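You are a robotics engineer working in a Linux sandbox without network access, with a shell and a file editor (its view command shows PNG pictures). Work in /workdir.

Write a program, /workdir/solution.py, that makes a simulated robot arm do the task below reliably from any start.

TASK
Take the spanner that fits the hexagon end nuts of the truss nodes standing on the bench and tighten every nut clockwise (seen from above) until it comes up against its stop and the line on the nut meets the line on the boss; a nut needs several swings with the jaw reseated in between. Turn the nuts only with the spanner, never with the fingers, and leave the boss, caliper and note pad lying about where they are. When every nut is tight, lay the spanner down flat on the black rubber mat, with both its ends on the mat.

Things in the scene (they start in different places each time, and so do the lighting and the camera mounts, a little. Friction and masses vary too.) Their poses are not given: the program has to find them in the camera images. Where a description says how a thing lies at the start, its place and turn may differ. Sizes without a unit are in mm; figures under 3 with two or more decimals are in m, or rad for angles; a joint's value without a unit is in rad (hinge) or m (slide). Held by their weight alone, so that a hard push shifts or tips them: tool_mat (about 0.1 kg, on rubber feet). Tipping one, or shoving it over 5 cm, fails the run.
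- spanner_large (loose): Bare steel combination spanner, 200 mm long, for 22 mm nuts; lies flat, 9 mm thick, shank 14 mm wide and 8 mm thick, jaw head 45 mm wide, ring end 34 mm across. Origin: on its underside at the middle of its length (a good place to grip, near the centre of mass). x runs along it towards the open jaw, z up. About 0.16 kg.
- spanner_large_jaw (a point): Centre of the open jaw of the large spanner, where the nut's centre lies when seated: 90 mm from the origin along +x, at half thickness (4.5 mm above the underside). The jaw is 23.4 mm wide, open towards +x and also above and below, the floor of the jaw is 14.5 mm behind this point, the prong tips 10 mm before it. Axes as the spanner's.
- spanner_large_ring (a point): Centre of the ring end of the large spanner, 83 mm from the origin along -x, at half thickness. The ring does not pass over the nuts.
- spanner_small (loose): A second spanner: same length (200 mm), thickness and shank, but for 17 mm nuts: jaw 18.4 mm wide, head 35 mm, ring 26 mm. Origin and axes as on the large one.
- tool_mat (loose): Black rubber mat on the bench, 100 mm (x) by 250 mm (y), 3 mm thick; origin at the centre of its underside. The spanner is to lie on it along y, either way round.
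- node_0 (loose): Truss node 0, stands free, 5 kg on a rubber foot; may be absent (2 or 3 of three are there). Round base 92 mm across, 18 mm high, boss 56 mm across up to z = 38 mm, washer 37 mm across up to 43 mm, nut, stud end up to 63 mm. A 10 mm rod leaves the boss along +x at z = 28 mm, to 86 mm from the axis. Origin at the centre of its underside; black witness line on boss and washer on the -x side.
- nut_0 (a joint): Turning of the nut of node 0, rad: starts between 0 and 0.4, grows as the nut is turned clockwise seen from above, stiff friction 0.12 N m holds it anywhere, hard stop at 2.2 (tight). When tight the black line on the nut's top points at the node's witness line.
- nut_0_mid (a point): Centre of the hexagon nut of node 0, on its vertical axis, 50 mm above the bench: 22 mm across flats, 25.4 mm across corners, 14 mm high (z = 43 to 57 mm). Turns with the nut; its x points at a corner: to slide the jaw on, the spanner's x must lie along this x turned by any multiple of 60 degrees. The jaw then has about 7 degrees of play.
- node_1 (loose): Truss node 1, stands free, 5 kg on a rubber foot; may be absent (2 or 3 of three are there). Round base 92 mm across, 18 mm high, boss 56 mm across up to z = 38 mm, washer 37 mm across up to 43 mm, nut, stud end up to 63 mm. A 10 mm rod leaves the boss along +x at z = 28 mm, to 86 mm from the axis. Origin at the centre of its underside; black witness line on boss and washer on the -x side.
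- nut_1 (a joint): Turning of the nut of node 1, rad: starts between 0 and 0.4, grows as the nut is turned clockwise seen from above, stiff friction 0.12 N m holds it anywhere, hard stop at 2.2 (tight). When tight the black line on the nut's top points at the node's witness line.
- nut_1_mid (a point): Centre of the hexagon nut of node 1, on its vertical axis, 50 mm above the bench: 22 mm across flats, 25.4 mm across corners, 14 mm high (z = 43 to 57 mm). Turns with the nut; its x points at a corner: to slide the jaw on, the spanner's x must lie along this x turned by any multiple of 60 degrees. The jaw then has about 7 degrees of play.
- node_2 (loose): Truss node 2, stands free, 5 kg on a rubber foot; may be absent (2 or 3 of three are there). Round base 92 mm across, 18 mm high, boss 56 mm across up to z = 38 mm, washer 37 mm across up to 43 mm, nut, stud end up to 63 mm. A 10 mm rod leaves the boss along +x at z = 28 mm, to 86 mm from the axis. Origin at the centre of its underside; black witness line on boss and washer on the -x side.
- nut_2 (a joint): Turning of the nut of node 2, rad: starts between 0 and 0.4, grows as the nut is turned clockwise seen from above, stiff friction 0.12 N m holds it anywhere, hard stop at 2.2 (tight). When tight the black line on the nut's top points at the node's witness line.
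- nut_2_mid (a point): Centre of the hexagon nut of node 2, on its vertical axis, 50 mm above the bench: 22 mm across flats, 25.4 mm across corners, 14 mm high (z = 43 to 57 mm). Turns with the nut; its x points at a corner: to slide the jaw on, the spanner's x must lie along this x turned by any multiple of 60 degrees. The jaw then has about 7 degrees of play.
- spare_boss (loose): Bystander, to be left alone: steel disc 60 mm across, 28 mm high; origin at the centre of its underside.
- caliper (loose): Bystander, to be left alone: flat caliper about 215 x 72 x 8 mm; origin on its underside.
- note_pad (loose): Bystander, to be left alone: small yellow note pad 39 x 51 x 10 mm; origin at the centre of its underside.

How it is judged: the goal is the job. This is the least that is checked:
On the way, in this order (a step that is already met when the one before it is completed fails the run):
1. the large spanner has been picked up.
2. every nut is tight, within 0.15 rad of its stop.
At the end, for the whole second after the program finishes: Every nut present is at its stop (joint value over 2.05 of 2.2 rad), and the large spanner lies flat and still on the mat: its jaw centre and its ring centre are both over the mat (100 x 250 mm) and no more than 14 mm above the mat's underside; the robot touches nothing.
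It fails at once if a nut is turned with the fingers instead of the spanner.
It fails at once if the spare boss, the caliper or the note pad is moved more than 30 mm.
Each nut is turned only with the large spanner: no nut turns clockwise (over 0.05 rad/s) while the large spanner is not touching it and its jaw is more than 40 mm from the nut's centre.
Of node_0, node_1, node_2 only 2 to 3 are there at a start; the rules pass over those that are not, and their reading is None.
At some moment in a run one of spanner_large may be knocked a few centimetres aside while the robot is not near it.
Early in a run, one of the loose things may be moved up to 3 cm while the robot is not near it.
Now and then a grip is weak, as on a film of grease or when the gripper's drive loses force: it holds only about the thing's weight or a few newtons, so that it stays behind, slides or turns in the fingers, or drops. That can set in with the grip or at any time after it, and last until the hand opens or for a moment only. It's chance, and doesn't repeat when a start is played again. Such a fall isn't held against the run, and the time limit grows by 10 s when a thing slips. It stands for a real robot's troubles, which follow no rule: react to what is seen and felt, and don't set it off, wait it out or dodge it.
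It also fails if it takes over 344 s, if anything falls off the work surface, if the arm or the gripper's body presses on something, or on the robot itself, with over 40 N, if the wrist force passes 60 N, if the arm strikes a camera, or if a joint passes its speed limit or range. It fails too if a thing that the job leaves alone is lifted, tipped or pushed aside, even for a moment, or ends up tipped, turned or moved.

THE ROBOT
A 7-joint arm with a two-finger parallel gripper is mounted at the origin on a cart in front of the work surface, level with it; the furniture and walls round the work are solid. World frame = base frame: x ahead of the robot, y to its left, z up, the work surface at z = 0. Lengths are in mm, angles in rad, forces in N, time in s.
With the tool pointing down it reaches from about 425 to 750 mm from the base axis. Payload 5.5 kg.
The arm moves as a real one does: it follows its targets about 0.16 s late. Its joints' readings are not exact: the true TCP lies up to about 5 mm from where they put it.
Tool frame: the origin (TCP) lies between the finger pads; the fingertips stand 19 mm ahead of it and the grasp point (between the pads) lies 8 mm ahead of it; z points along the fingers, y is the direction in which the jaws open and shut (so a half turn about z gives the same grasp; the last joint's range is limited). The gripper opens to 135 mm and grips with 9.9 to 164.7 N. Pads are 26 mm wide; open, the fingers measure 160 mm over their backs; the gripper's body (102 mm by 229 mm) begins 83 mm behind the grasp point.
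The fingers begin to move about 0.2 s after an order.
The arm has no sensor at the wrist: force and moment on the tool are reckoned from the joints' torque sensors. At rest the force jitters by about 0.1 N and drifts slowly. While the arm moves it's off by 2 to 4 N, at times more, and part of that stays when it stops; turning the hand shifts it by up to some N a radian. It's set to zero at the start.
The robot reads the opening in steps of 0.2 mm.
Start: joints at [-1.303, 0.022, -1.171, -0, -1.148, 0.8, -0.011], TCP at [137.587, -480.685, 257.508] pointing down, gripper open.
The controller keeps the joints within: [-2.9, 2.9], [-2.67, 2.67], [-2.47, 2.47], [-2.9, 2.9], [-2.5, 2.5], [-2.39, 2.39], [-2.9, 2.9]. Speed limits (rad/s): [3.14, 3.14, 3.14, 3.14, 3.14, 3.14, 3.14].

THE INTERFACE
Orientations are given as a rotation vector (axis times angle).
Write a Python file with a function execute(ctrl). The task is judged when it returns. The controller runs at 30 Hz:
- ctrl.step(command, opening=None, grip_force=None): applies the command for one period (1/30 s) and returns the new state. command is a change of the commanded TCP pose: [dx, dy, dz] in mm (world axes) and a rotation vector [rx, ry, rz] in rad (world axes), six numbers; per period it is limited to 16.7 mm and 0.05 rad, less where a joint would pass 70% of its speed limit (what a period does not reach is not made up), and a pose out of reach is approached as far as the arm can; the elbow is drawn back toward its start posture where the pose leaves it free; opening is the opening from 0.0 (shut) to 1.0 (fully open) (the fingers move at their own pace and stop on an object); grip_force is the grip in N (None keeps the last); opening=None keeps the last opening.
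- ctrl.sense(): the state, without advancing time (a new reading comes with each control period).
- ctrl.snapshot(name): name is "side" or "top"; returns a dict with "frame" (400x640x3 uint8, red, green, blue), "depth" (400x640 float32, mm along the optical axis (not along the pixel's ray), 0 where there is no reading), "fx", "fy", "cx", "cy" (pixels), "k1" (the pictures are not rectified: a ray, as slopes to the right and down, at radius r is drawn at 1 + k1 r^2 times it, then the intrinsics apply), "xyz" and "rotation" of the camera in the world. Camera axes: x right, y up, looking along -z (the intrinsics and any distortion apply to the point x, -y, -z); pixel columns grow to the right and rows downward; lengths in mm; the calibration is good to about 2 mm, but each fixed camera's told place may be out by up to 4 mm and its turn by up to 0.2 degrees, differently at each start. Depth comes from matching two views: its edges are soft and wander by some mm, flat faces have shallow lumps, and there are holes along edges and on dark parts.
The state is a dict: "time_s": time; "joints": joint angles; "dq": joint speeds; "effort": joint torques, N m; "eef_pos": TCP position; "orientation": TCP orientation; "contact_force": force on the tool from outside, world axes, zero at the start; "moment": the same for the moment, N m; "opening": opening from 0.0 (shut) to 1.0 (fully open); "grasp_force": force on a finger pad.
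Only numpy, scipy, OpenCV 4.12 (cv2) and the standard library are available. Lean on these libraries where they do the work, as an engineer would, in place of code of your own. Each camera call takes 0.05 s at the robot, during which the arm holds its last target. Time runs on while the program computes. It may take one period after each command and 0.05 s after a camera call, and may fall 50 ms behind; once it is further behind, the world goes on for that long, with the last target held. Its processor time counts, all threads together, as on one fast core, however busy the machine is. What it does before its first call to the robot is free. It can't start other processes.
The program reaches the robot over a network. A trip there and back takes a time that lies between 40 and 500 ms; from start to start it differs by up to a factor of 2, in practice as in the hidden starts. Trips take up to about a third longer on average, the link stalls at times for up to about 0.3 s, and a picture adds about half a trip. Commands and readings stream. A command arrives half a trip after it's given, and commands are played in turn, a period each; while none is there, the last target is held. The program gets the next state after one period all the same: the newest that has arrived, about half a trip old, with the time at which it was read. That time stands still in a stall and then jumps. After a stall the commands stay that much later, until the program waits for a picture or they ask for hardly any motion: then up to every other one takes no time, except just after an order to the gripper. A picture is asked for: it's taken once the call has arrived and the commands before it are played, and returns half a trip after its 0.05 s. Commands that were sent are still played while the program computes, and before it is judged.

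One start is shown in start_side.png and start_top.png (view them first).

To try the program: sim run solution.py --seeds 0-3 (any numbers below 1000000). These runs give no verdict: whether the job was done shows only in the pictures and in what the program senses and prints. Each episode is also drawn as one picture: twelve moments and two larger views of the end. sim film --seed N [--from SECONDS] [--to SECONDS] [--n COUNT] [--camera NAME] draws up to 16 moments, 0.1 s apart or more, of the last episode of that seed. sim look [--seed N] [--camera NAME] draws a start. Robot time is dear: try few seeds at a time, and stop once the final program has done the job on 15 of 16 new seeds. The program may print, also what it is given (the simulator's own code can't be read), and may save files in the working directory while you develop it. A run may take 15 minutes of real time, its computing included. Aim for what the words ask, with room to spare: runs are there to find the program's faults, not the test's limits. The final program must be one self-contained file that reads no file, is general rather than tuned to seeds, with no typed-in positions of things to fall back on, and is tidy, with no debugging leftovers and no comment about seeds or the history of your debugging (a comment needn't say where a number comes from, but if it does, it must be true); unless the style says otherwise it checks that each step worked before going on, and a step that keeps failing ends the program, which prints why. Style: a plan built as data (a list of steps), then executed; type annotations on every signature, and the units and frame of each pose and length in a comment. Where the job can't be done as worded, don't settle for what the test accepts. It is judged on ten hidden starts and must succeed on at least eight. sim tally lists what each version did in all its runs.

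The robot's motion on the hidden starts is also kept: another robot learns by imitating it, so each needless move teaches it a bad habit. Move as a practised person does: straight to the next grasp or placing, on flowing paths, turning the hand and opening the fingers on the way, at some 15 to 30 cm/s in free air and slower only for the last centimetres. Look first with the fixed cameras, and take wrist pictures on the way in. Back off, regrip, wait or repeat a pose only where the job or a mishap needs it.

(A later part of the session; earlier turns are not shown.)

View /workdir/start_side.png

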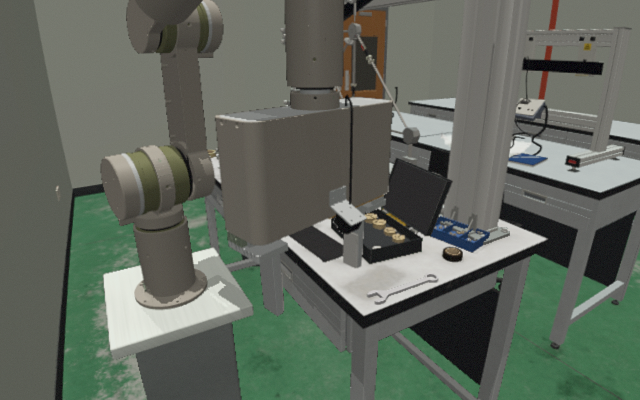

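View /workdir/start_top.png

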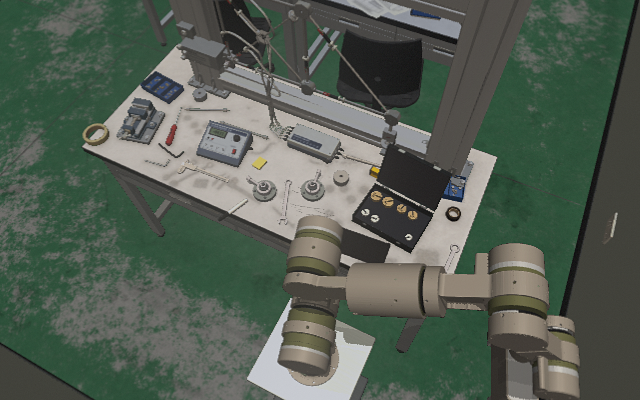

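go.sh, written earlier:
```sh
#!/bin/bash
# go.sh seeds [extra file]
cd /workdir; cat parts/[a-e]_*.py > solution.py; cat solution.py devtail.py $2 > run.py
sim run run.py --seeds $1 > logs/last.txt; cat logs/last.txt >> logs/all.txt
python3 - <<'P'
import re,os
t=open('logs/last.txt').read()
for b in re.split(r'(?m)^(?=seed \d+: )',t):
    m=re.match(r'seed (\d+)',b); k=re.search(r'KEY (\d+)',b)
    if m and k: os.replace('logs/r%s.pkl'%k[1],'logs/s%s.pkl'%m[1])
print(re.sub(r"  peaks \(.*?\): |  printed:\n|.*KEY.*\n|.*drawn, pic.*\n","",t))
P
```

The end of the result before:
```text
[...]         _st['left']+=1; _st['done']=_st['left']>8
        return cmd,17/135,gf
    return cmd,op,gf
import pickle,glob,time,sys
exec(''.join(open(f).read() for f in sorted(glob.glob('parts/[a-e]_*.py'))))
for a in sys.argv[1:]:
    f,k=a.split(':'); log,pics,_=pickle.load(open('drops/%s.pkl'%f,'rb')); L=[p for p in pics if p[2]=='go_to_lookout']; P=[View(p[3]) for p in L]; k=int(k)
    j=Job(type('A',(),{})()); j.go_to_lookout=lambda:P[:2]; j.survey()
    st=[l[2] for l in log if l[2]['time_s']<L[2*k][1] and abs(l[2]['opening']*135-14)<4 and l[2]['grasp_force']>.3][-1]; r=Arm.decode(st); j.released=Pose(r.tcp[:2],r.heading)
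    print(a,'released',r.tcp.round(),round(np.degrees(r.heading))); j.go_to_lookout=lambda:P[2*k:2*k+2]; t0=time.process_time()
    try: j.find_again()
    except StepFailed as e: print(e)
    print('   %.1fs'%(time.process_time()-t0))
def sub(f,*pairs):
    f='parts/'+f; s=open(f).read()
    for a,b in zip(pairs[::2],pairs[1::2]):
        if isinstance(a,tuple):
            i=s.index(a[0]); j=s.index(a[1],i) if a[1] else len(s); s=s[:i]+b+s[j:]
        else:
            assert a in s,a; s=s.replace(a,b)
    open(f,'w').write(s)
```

```bash
cd /workdir && cat > /tmp/e1.py <<'P'
from ed import sub
sub('b_vision.py',
("    for o in sorted(options, key=lambda poses: -sum",None),
'''
    def merit(poses: tuple[Pose, ...]) -> float:
        as_dropped = abs(wrap(poses[0].heading - last.heading)) < 0.4 and np.linalg.norm(poses[0].xy - last.xy) < 60
        return sum(p.score for p in poses) + min(p.score for p in poses) + 0.1 * as_dropped

    for o in sorted(options, key=lambda poses: -merit(poses))[:3]: print('      ',[(p.xy.round().tolist(), round(np.degrees(p.heading)), p.z, round(p.slope, 2), round(p.score, 2)) for p in o])
    return max(options, key=merit, default=None)
''')
sub('d_arm.py','for _ in range(int(8 / PERIOD)):','for _ in range(int(20 / PERIOD)):')
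sub('e_job.py',
'max(p.score for p in matches) < 0.2:','max(p.score for p in matches) < 0.17:',
'''        self.sure, propped = False, spanner.z > 0
''','''        self.sure, propped = False, spanner.z > 0
        wary = propped or (spanner.score < 0.36 and not self.on_mat())  # the fingers may well come down on a node
''',
('''        if np.linalg.norm(arm.tcp - np.r_[xy, z]) > 4:''','''            if arm.now.tcp[2] > z + 5 and not'''),
'''        if np.linalg.norm(arm.tcp - np.r_[xy, z]) > 4:
            near = max(z + 10, GRIP_Z + 70 * wary)
            arm.glide([Leg(np.r_[xy, max(near + 30, min(GRIP_Z + 80, arm.tcp[2]))], heading, FREE_SPEED),
                       Leg(np.r_[xy, near + 20], heading, 160.0), Leg(np.r_[xy, near], heading, 70.0)], ease=0.35)
        arm.hold(lambda: arm.now.tcp[2] < arm.tcp[2] + 5 or arm.now.squeeze > 0.3, 1.5)
        rest = arm.force(5)[2]
        if arm.lower(z - 8 * (self.shut_on_nothing and not propped), lambda: arm.now.squeeze > 0.3 or arm.force(2)[2] - rest > 15):
''')
P
PYTHONPATH=. python3 /tmp/e1.py; OMP_NUM_THREADS=1 python3 t10.py a3:1 a5:1 a5:2 a8:1 a7:1 b3:1 b5:1 b5:2 b6:1 b8:1 c5:1 c6:1 c9:1 c9:2 c10:1
```

```text
a3:1 released [486. 141.  83.] 13
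       [([483.0, 128.0], 18, 22.0, 0.24, 0.22), ([484.0, 130.0], 16, 22.0, 0.24, 0.18)]
       [([483.0, 128.0], 18, 22.0, 0.24, 0.22), ([489.0, 133.0], 16, 22.0, 0.24, 0.18)]
       [([482.0, 131.0], 15, 22.0, 0.24, 0.21), ([485.0, 131.0], 17, 22.0, 0.24, 0.19)]
   DBG moved [([483.0, 128.0], 18, 22.0, 0.24, 0.22), ([484.0, 130.0], 16, 22.0, 0.24, 0.18)] None
   4.5s
a5:1 released [418.  34.  24.] 90
       [([457.0, 19.0], 96, 0.0, 0.0, 0.01), ([459.0, 35.0], 94, 0.0, 0.0, 0.21)]
       [([463.0, 19.0], 92, 0.0, 0.0, 0.01), ([458.0, 35.0], 92, 0.0, 0.0, 0.17)]
       [([435.0, 13.0], 85, 12.5, -0.14, 0.01), ([446.0, 32.0], 87, 12.5, -0.14, 0.16)]
   DBG moved [([457.0, 19.0], 96, 0.0, 0.0, 0.01), ([459.0, 35.0], 94, 0.0, 0.0, 0.21)] None
   3.6s
a5:2 released [441. 388.  86.] 41
       [([426.0, 375.0], 38, 10.5, 0.12, 0.28), ([422.0, 375.0], 38, 10.5, 0.12, 0.15)]
       [([421.0, 370.0], 38, 22.0, 0.24, 0.2), ([427.0, 386.0], 38, 22.0, 0.24, 0.19)]
       [([426.0, 375.0], 38, 10.5, 0.12, 0.28), ([423.0, 376.0], 38, 10.5, 0.12, 0.14)]
   DBG moved [([426.0, 375.0], 38, 10.5, 0.12, 0.28), ([422.0, 375.0], 38, 10.5, 0.12, 0.15)] None
   4.2s
a8:1 released [550. 302.  83.] 78
       [([551.0, 289.0], 82, 22.0, 0.24, 0.29), ([551.0, 282.0], 81, 22.0, 0.24, 0.27)]
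       [([551.0, 289.0], 81, 22.0, 0.24, 0.29), ([552.0, 283.0], 80, 22.0, 0.24, 0.26)]
       [([542.0, 289.0], 85, 10.5, 0.12, 0.2), ([541.0, 274.0], 85, 10.5, 0.12, 0.22)]
   DBG moved [([551.0, 289.0], 82, 22.0, 0.24, 0.29), ([551.0, 282.0], 81, 22.0, 0.24, 0.27)] Pose(xy=array([558.0995254 , 289.01196918]), heading=1.340764436145786, z=0.0, slope=0.0, score=np.float64(0.5096541554074677))
   4.5s
a7:1 released [428.  44.  20.] -92
       [([391.0, 49.0], -90, 0.0, 0.0, 0.0), ([395.0, 57.0], -88, 0.0, 0.0, 0.29)]
       [([392.0, 49.0], 270, 0.0, 0.0, 0.0), ([396.0, 57.0], 271, 0.0, 0.0, 0.29)]
       [([380.0, 19.0], 264, 10.5, 0.12, 0.0), ([385.0, 26.0], 266, 10.5, 0.12, 0.23)]
   DBG moved [([391.0, 49.0], -90, 0.0, 0.0, 0.0), ([395.0, 57.0], -88, 0.0, 0.0, 0.29)] None
   3.7s
b3:1 released [486. 141.  83.] 13
       [([483.0, 128.0], 18, 22.0, 0.24, 0.21), ([485.0, 131.0], 17, 22.0, 0.24, 0.19)]
       [([483.0, 131.0], 15, 22.0, 0.24, 0.2), ([485.0, 131.0], 17, 22.0, 0.24, 0.2)]
       [([483.0, 127.0], 18, 22.0, 0.24, 0.22), ([489.0, 133.0], 16, 22.0, 0.24, 0.19)]
   DBG moved [([483.0, 128.0], 18, 22.0, 0.24, 0.21), ([485.0, 131.0], 17, 22.0, 0.24, 0.19)] None
   4.4s
b5:1 released [525. 369.  83.] 101
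       [([530.0, 361.0], 101, 44.0, 0.0, 0.29), ([529.0, 363.0], 102, 44.0, 0.0, 0.27)]
       [([530.0, 361.0], 101, 44.0, 0.0, 0.28), ([529.0, 364.0], 102, 44.0, 0.0, 0.27)]
       [([529.0, 361.0], 100, 44.0, 0.0, 0.28), ([529.0, 364.0], 102, 44.0, 0.0, 0.27)]
   DBG moved [([530.0, 361.0], 101, 44.0, 0.0, 0.29), ([529.0, 363.0], 102, 44.0, 0.0, 0.27)] None
   4.8s
b5:2 released [525. 369.  83.] 101
       [([531.0, 360.0], 102, 44.0, 0.0, 0.26), ([530.0, 361.0], 104, 44.0, 0.0, 0.32)]
       [([531.0, 360.0], 104, 44.0, 0.0, 0.26), ([530.0, 361.0], 105, 44.0, 0.0, 0.32)]
       [([531.0, 360.0], 102, 44.0, 0.0, 0.26), ([530.0, 361.0], 104, 44.0, 0.0, 0.32)]
   DBG moved [([531.0, 360.0], 102, 44.0, 0.0, 0.26), ([530.0, 361.0], 104, 44.0, 0.0, 0.32)] None
   5.0s
b6:1 released [542. 198.  84.] 64
       [([533.0, 199.0], 56, 22.0, 0.24, 0.27), ([542.0, 210.0], 58, 22.0, 0.24, 0.28)]
       [([534.0, 199.0], 57, 22.0, 0.24, 0.26), ([542.0, 209.0], 59, 22.0, 0.24, 0.29)]
       [([535.0, 199.0], 58, 22.0, 0.24, 0.26), ([543.0, 210.0], 59, 22.0, 0.24, 0.29)]
   DBG moved [([533.0, 199.0], 56, 22.0, 0.24, 0.27), ([542.0, 210.0], 58, 22.0, 0.24, 0.28)] None
   4.6s
b8:1 released [551. 308.  82.] 78
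       [([552.0, 293.0], 81, 22.0, 0.24, 0.32), ([552.0, 288.0], 80, 22.0, 0.24, 0.28)]
       [([552.0, 294.0], 80, 22.0, 0.24, 0.29), ([552.0, 287.0], 80, 22.0, 0.24, 0.28)]
       [([541.0, 294.0], 85, 22.0, 0.24, 0.26), ([539.0, 290.0], 84, 22.0, 0.24, 0.16)]
   DBG moved [([552.0, 293.0], 81, 22.0, 0.24, 0.32), ([552.0, 288.0], 80, 22.0, 0.24, 0.28)] None
   4.6s
c5:1 released [449. 396.  83.] 41
       [([467.0, 367.0], 62, 22.0, 0.24, 0.06), ([477.0, 383.0], 64, 22.0, 0.24, 0.37)]
       [([444.0, 386.0], 42, 22.0, 0.24, 0.35), ([442.0, 385.0], 40, 22.0, 0.24, 0.02)]
       [([444.0, 386.0], 42, 22.0, 0.24, 0.35), ([442.0, 385.0], 40, 22.0, 0.24, 0.02)]
   DBG moved [([467.0, 367.0], 62, 22.0, 0.24, 0.06), ([477.0, 383.0], 64, 22.0, 0.24, 0.37)] None
   4.1s
c6:1 released [541. 198.  84.] 64
       [([534.0, 199.0], 56, 22.0, 0.24, 0.28), ([543.0, 210.0], 58, 22.0, 0.24, 0.28)]
       [([534.0, 199.0], 57, 22.0, 0.24, 0.27), ([542.0, 209.0], 59, 22.0, 0.24, 0.29)]
       [([534.0, 198.0], 57, 22.0, 0.24, 0.27), ([542.0, 210.0], 59, 22.0, 0.24, 0.29)]
   DBG moved [([534.0, 199.0], 56, 22.0, 0.24, 0.28), ([543.0, 210.0], 58, 22.0, 0.24, 0.28)] None
   4.3s
c9:1 released [584. 217.  83.] -33
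       [([588.0, 209.0], -24, 22.0, 0.24, 0.27), ([576.0, 214.0], -25, 22.0, 0.24, 0.34)]
       [([591.0, 209.0], 334, 22.0, 0.24, 0.27), ([577.0, 215.0], 336, 22.0, 0.24, 0.34)]
       [([583.0, 199.0], 328, 22.0, 0.24, 0.24), ([575.0, 209.0], 330, 22.0, 0.24, 0.28)]
   DBG moved [([588.0, 209.0], -24, 22.0, 0.24, 0.27), ([576.0, 214.0], -25, 22.0, 0.24, 0.34)] None
   4.6s
c9:2 released [584. 217.  83.] -33
       [([566.0, 187.0], -13, 22.0, 0.24, 0.09), ([547.0, 177.0], -11, 22.0, 0.24, 0.08)]
       [([562.0, 164.0], 4, 22.0, 0.24, 0.11), ([554.0, 164.0], 6, 22.0, 0.24, 0.1)]
       [([562.0, 163.0], 4, 22.0, 0.24, 0.11), ([554.0, 164.0], 6, 22.0, 0.24, 0.09)]
   DBG moved [([566.0, 187.0], -13, 22.0, 0.24, 0.09), ([547.0, 177.0], -11, 22.0, 0.24, 0.08)] None
the large spanner was not seen
   4.5s
c10:1 released [470. 434.  83.] 72
       [([471.0, 434.0], 70, 22.0, 0.24, 0.34), ([470.0, 438.0], 70, 22.0, 0.24, 0.45)]
       [([471.0, 434.0], 70, 22.0, 0.24, 0.33), ([469.0, 439.0], 70, 22.0, 0.24, 0.46)]
       [([471.0, 434.0], 71, 22.0, 0.24, 0.33), ([470.0, 438.0], 70, 22.0, 0.24, 0.45)]
   DBG moved [([471.0, 434.0], 70, 22.0, 0.24, 0.34), ([470.0, 438.0], 70, 22.0, 0.24, 0.45)] None
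   4.6s
```

```bash
cd /workdir && cat > /tmp/e2.py <<'P'
from ed import sub
sub('b_vision.py',("    for o in sorted(options, key=lambda poses: -merit","    return max(options, key=merit"),'')
sub('e_job.py','self.spanner, self.sure = self.released, True','self.spanner, self.sure = replace(self.released, score=self.spanner.score), True')
P
PYTHONPATH=. python3 /tmp/e2.py; ./go.sh 5,9 x_drop.py
```

```text
seed 5: ran (90.9 s, 8.6 s of it while the program computed)
{'wrist_N': 21.96, 'joint_speed': 0.48}
    1.6 s, survey the bench: done
       DBG near 0.75 [-0.7 -0.3] 0.0
       8.3-12.8 grasp gz 18.3 al 0 at [444. 351.  18.] h 119
    12.8 s, pick up the large spanner: done
       FORCED DROP in seat 18.3667
       15.9-18.5 seat h 41 resid [-1.3 -0.1]
         dbg None
    18.8 s, tighten nut 1 of 2: the grip gave way (0 N at 16.0 mm)
    the spanner fell on the way to the mat
       DBG moved [([472.0, 369.0], 63, 22.0, 0.24, 0.35), ([477.0, 383.0], 65, 22.0, 0.24, 0.37)] None
       30.5-39.0 grasp gz 20.8 al 0 at [475. 378.  28.] h 65
       DBG lay 0.55 [-9.0, -2.0]
       44.4-47.8 grasp gz 18.3 al 0 at [420.  25.  21.] h 90
       51.0-53.4 seat h 41 resid [-1.7  0.6]
       53.4-57.3 swing to -30 L 85.4>86.0 dC [-0.6  0.1] sc 0.23
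       59.4-61.5 seat h 40 resid [ 0.8 -0.2]
       61.5-64.1 swing to -34 L 86.0>86.0 dC [-0.4 -1.6] sc 0.34
    64.9 s, tighten nut 1 of 2: done
       67.7-70.5 seat h 51 resid [2.5 0.3]
       70.5-72.9 swing to -20 L 86.0>86.4 dC [-0.3 -0.4] sc 0.33
       75.0-77.2 seat h 50 resid [ 1.  -0.2]
       77.2-79.8 swing to -24 L 86.4>86.1 dC [-0.7 -1.1] sc 0.35
    80.6 s, tighten nut 2 of 2: done
       DBG lay 0.53 [-4.0, -1.0]
    86.1 s, lay the spanner on the mat: done
    END 86.1 offset [-0.8 -0.5] parallax [2.8 9.4]
seed 9: ran (149.41 s, 13.41 s of it while the program computed)
{'wrist_N': 26.04, 'joint_speed': 0.57}
    1.5 s, survey the bench: done
       DBG near 0.6 [0.6 0.1] 0.01
       7.7-12.6 grasp gz 18.2 al 0 at [ 418. -119.   18.] h 80
    12.6 s, pick up the large spanner: done
       15.9-18.7 seat h -2 resid [-2.8  1.2]
         dbg None
    19.5 s, tighten nut 1 of 2: the grip gave way (12 N at 14.0 mm)
       DBG lay 0.62 [-2.0, -6.0]
       25.7-29.4 grasp gz 18.3 al 0 at [424. 112.  21.] h -89
    33.0 s, tighten nut 1 of 2: the grip gave way (15 N at 13.8 mm)
    the spanner fell on the way to the mat
       DBG moved [([535.0, 171.0], -4, 10.5, 0.12, 0.23), ([528.0, 175.0], -3, 10.5, 0.12, 0.21)] None
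       43.9-54.8 grasp gz 20.8 al -15 at [514. 172.  18.] h -4
       DBG lay 0.63 [-0.0, -6.0]
       60.5-64.4 grasp gz 18.3 al -15 at [424. 130.  21.] h -90
       67.6-70.7 seat h -2 resid [-0.6  1. ]
       70.7-74.4 swing to -73 L 100.1>99.7 dC [-2.2 -1.8] sc 0.86
       76.3-78.7 seat h -3 resid [1.8 0.4]
       FORCED DROP in swing 78.7917
         dbg (array([656.21375236, 171.28104528,  99.73931527]), 0.8601867052190518)
    79.2 s, tighten nut 1 of 2: the grip gave way (1 N at 15.6 mm)
    the spanner fell on the way to the mat
       DBG moved [([563.0, 168.0], 0, 22.0, 0.24, 0.22), ([553.0, 168.0], -2, 22.0, 0.24, 0.21)] None
       89.8-99.0 grasp gz 20.8 al 15 at [570. 168.  28.] h -0
       DBG lay 0.68 [-4.0, -3.0]
       104.2-108.0 grasp gz 18.3 al 15 at [412.  90.  21.] h -90
       111.3-115.1 seat h -3 resid [4.1 2.2]
       115.1-119.0 swing to -77 L 70.7>68.9 dC [-2.8  0.7] sc 0.21
    119.8 s, tighten nut 1 of 2: done
       123.9-127.1 seat h 92 resid [0.3 1.7]
       127.1-129.4 swing to 25 L 68.9>68.7 dC [ 0.1 -0.9] sc 0.23
       131.5-134.2 seat h 94 resid [0.8 0.2]
       134.2-136.9 swing to 16 L 68.7>68.5 dC [ 0.3 -1.2] sc 0.28
    137.7 s, tighten nut 2 of 2: done
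       DBG lay 0.63 [-1.0, -3.0]
    143.9 s, lay the spanner on the mat: done
    END 143.9 offset [-2.8  0.9] parallax [-11.7  -0. ]
2 run
```

```bash
cd /workdir && python3 nuts.py 5 9 >/dev/null; sed -i '/DBG/d;/self.debug/d' parts/e_job.py && cat parts/[a-e]_*.py > solution.py && awk 'length>120{print FILENAME":"FNR": "$0}' parts/*.py; python3 -m pyflakes solution.py; python3 -m pycodestyle --max-line-length=120 solution.py | head; wc -l solution.py
```

View /workdir/pics/a.png

```text
parts/b_vision.py:105:             black = cv2.morphologyEx((self.grey < 0.36 * self.white).astype(np.uint8), cv2.MORPH_OPEN, np.ones((3, 3), np.uint8))
parts/b_vision.py:205:     shift = (col + summit(score[row, col - 1:col + 2]) - margin[0], row + summit(score[row - 1:row + 2, col]) - margin[1])
parts/b_vision.py:230:         rim = cv2.remap(top.height, top.pixels(np.insert(body.xy + circle(42), 2, 18, -1)[None]), None, cv2.INTER_LINEAR)
parts/b_vision.py:238:     """A node's pose with the heading of its rod: a ridge in the depth picture, which the bolts on the base agree with."""
parts/b_vision.py:362:     matches = [(k, slide(views[k], changes[k], LARGE, pose, reach)) for k, pose, reach in guesses if rests(pose, reach[1])]
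parts/b_vision.py:366:     edges = [view.detail(100, thin=True) * (cv2.blur(np.abs(change), (5, 5)) > 0.015) for view, change in zip(views, changes)]
parts/c_plan.py:31:     xs, ys = np.linspace(x0, x1, int((x1 - x0) / 7) + 2), np.linspace(-half_width, half_width, int(half_width / 3.5) + 2)
parts/c_plan.py:78:         """Whether a spanner could lie in a pose, give or take a distance (mm): both halves on something, and inside nothing."""
parts/c_plan.py:83:         return (all(gaps(half).min() < 12 for half in (patch(-105 - slack, 10, 25 + slack), patch(-10, 105 + slack, 25 + slack)))
parts/c_plan.py:138:         return terrain.under(spanner.xy + turned(fingers, spanner.heading)).max() + abs(along - preferred) / 30 + (42 - width) / 12
parts/d_arm.py:71:         pose += wanted / max(1.0, np.linalg.norm(wanted[:3]) / 16, np.linalg.norm(wanted[3:]) / 0.048)  # the controller's limits
parts/d_arm.py:78:         if self.needed is not None and all(r.squeeze < self.needed or abs(r.width - SHANK) > 4 for r in self.readings[-2:]):
parts/d_arm.py:110:             self.send(np.r_[self.tcp[:2], min(self.tcp[2], max(z, self.tcp[2] - 14 * PERIOD, self.now.tcp[2] - 3.5))], self.heading)
parts/e_job.py:86:         arm.glide([Leg(np.r_[arm.tcp[:2], clear], arm.heading, 150.0, arm.pitch), *arm.arc_to(tcp[:2], heading, clear, tcp[2])])
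parts/e_job.py:105:         self.parallax = np.average([s.xy - t.xy for t, s in both], 0, [min(t.score, s.score) ** 4 + 1e-9 for t, s in both])
parts/e_job.py:169:         return float(np.arctan2(xy[1], xy[0]) + np.clip(off_bearing(xy, self.spanner.heading), -WRIST_RANGE, WRIST_RANGE))
parts/e_job.py:213:         if arm.lower(z - 8 * (self.shut_on_nothing and not propped), lambda: arm.now.squeeze > 0.3 or arm.force(2)[2] - rest > 15):
parts/e_job.py:236:         z = max(self.tcp_z(max(CARRY_Z, self.terrain.least_height(leg.tcp[:2], leg.heading, leg.pitch) + 18)) + JAW * leg.pitch
parts/e_job.py:245:         heading = min((bearing + off_bearing(mat.xy, mat.heading + k * np.pi) for k in (0, 1)), key=lambda h: abs(h - arm.heading))
parts/e_job.py:256:         found = max((fit(side, self.changes(side, SIDE), LARGE, replace(expected, heading=expected.heading + flip), (50, 30), 0.06, 2)
parts/e_job.py:290:         return np.r_[centre - (self.lever + gap) * unit(heading), self.tcp_z(WORK_Z) + (self.lever + gap) * np.tan(PITCH)]
parts/e_job.py:363:             arm.send(self.place_jaw(centre + (aside + sway) * unit(heading + np.pi / 2), heading + twist, -depth), heading + twist)
1175 solution.py
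python3.13: No module named pycodestyle
```

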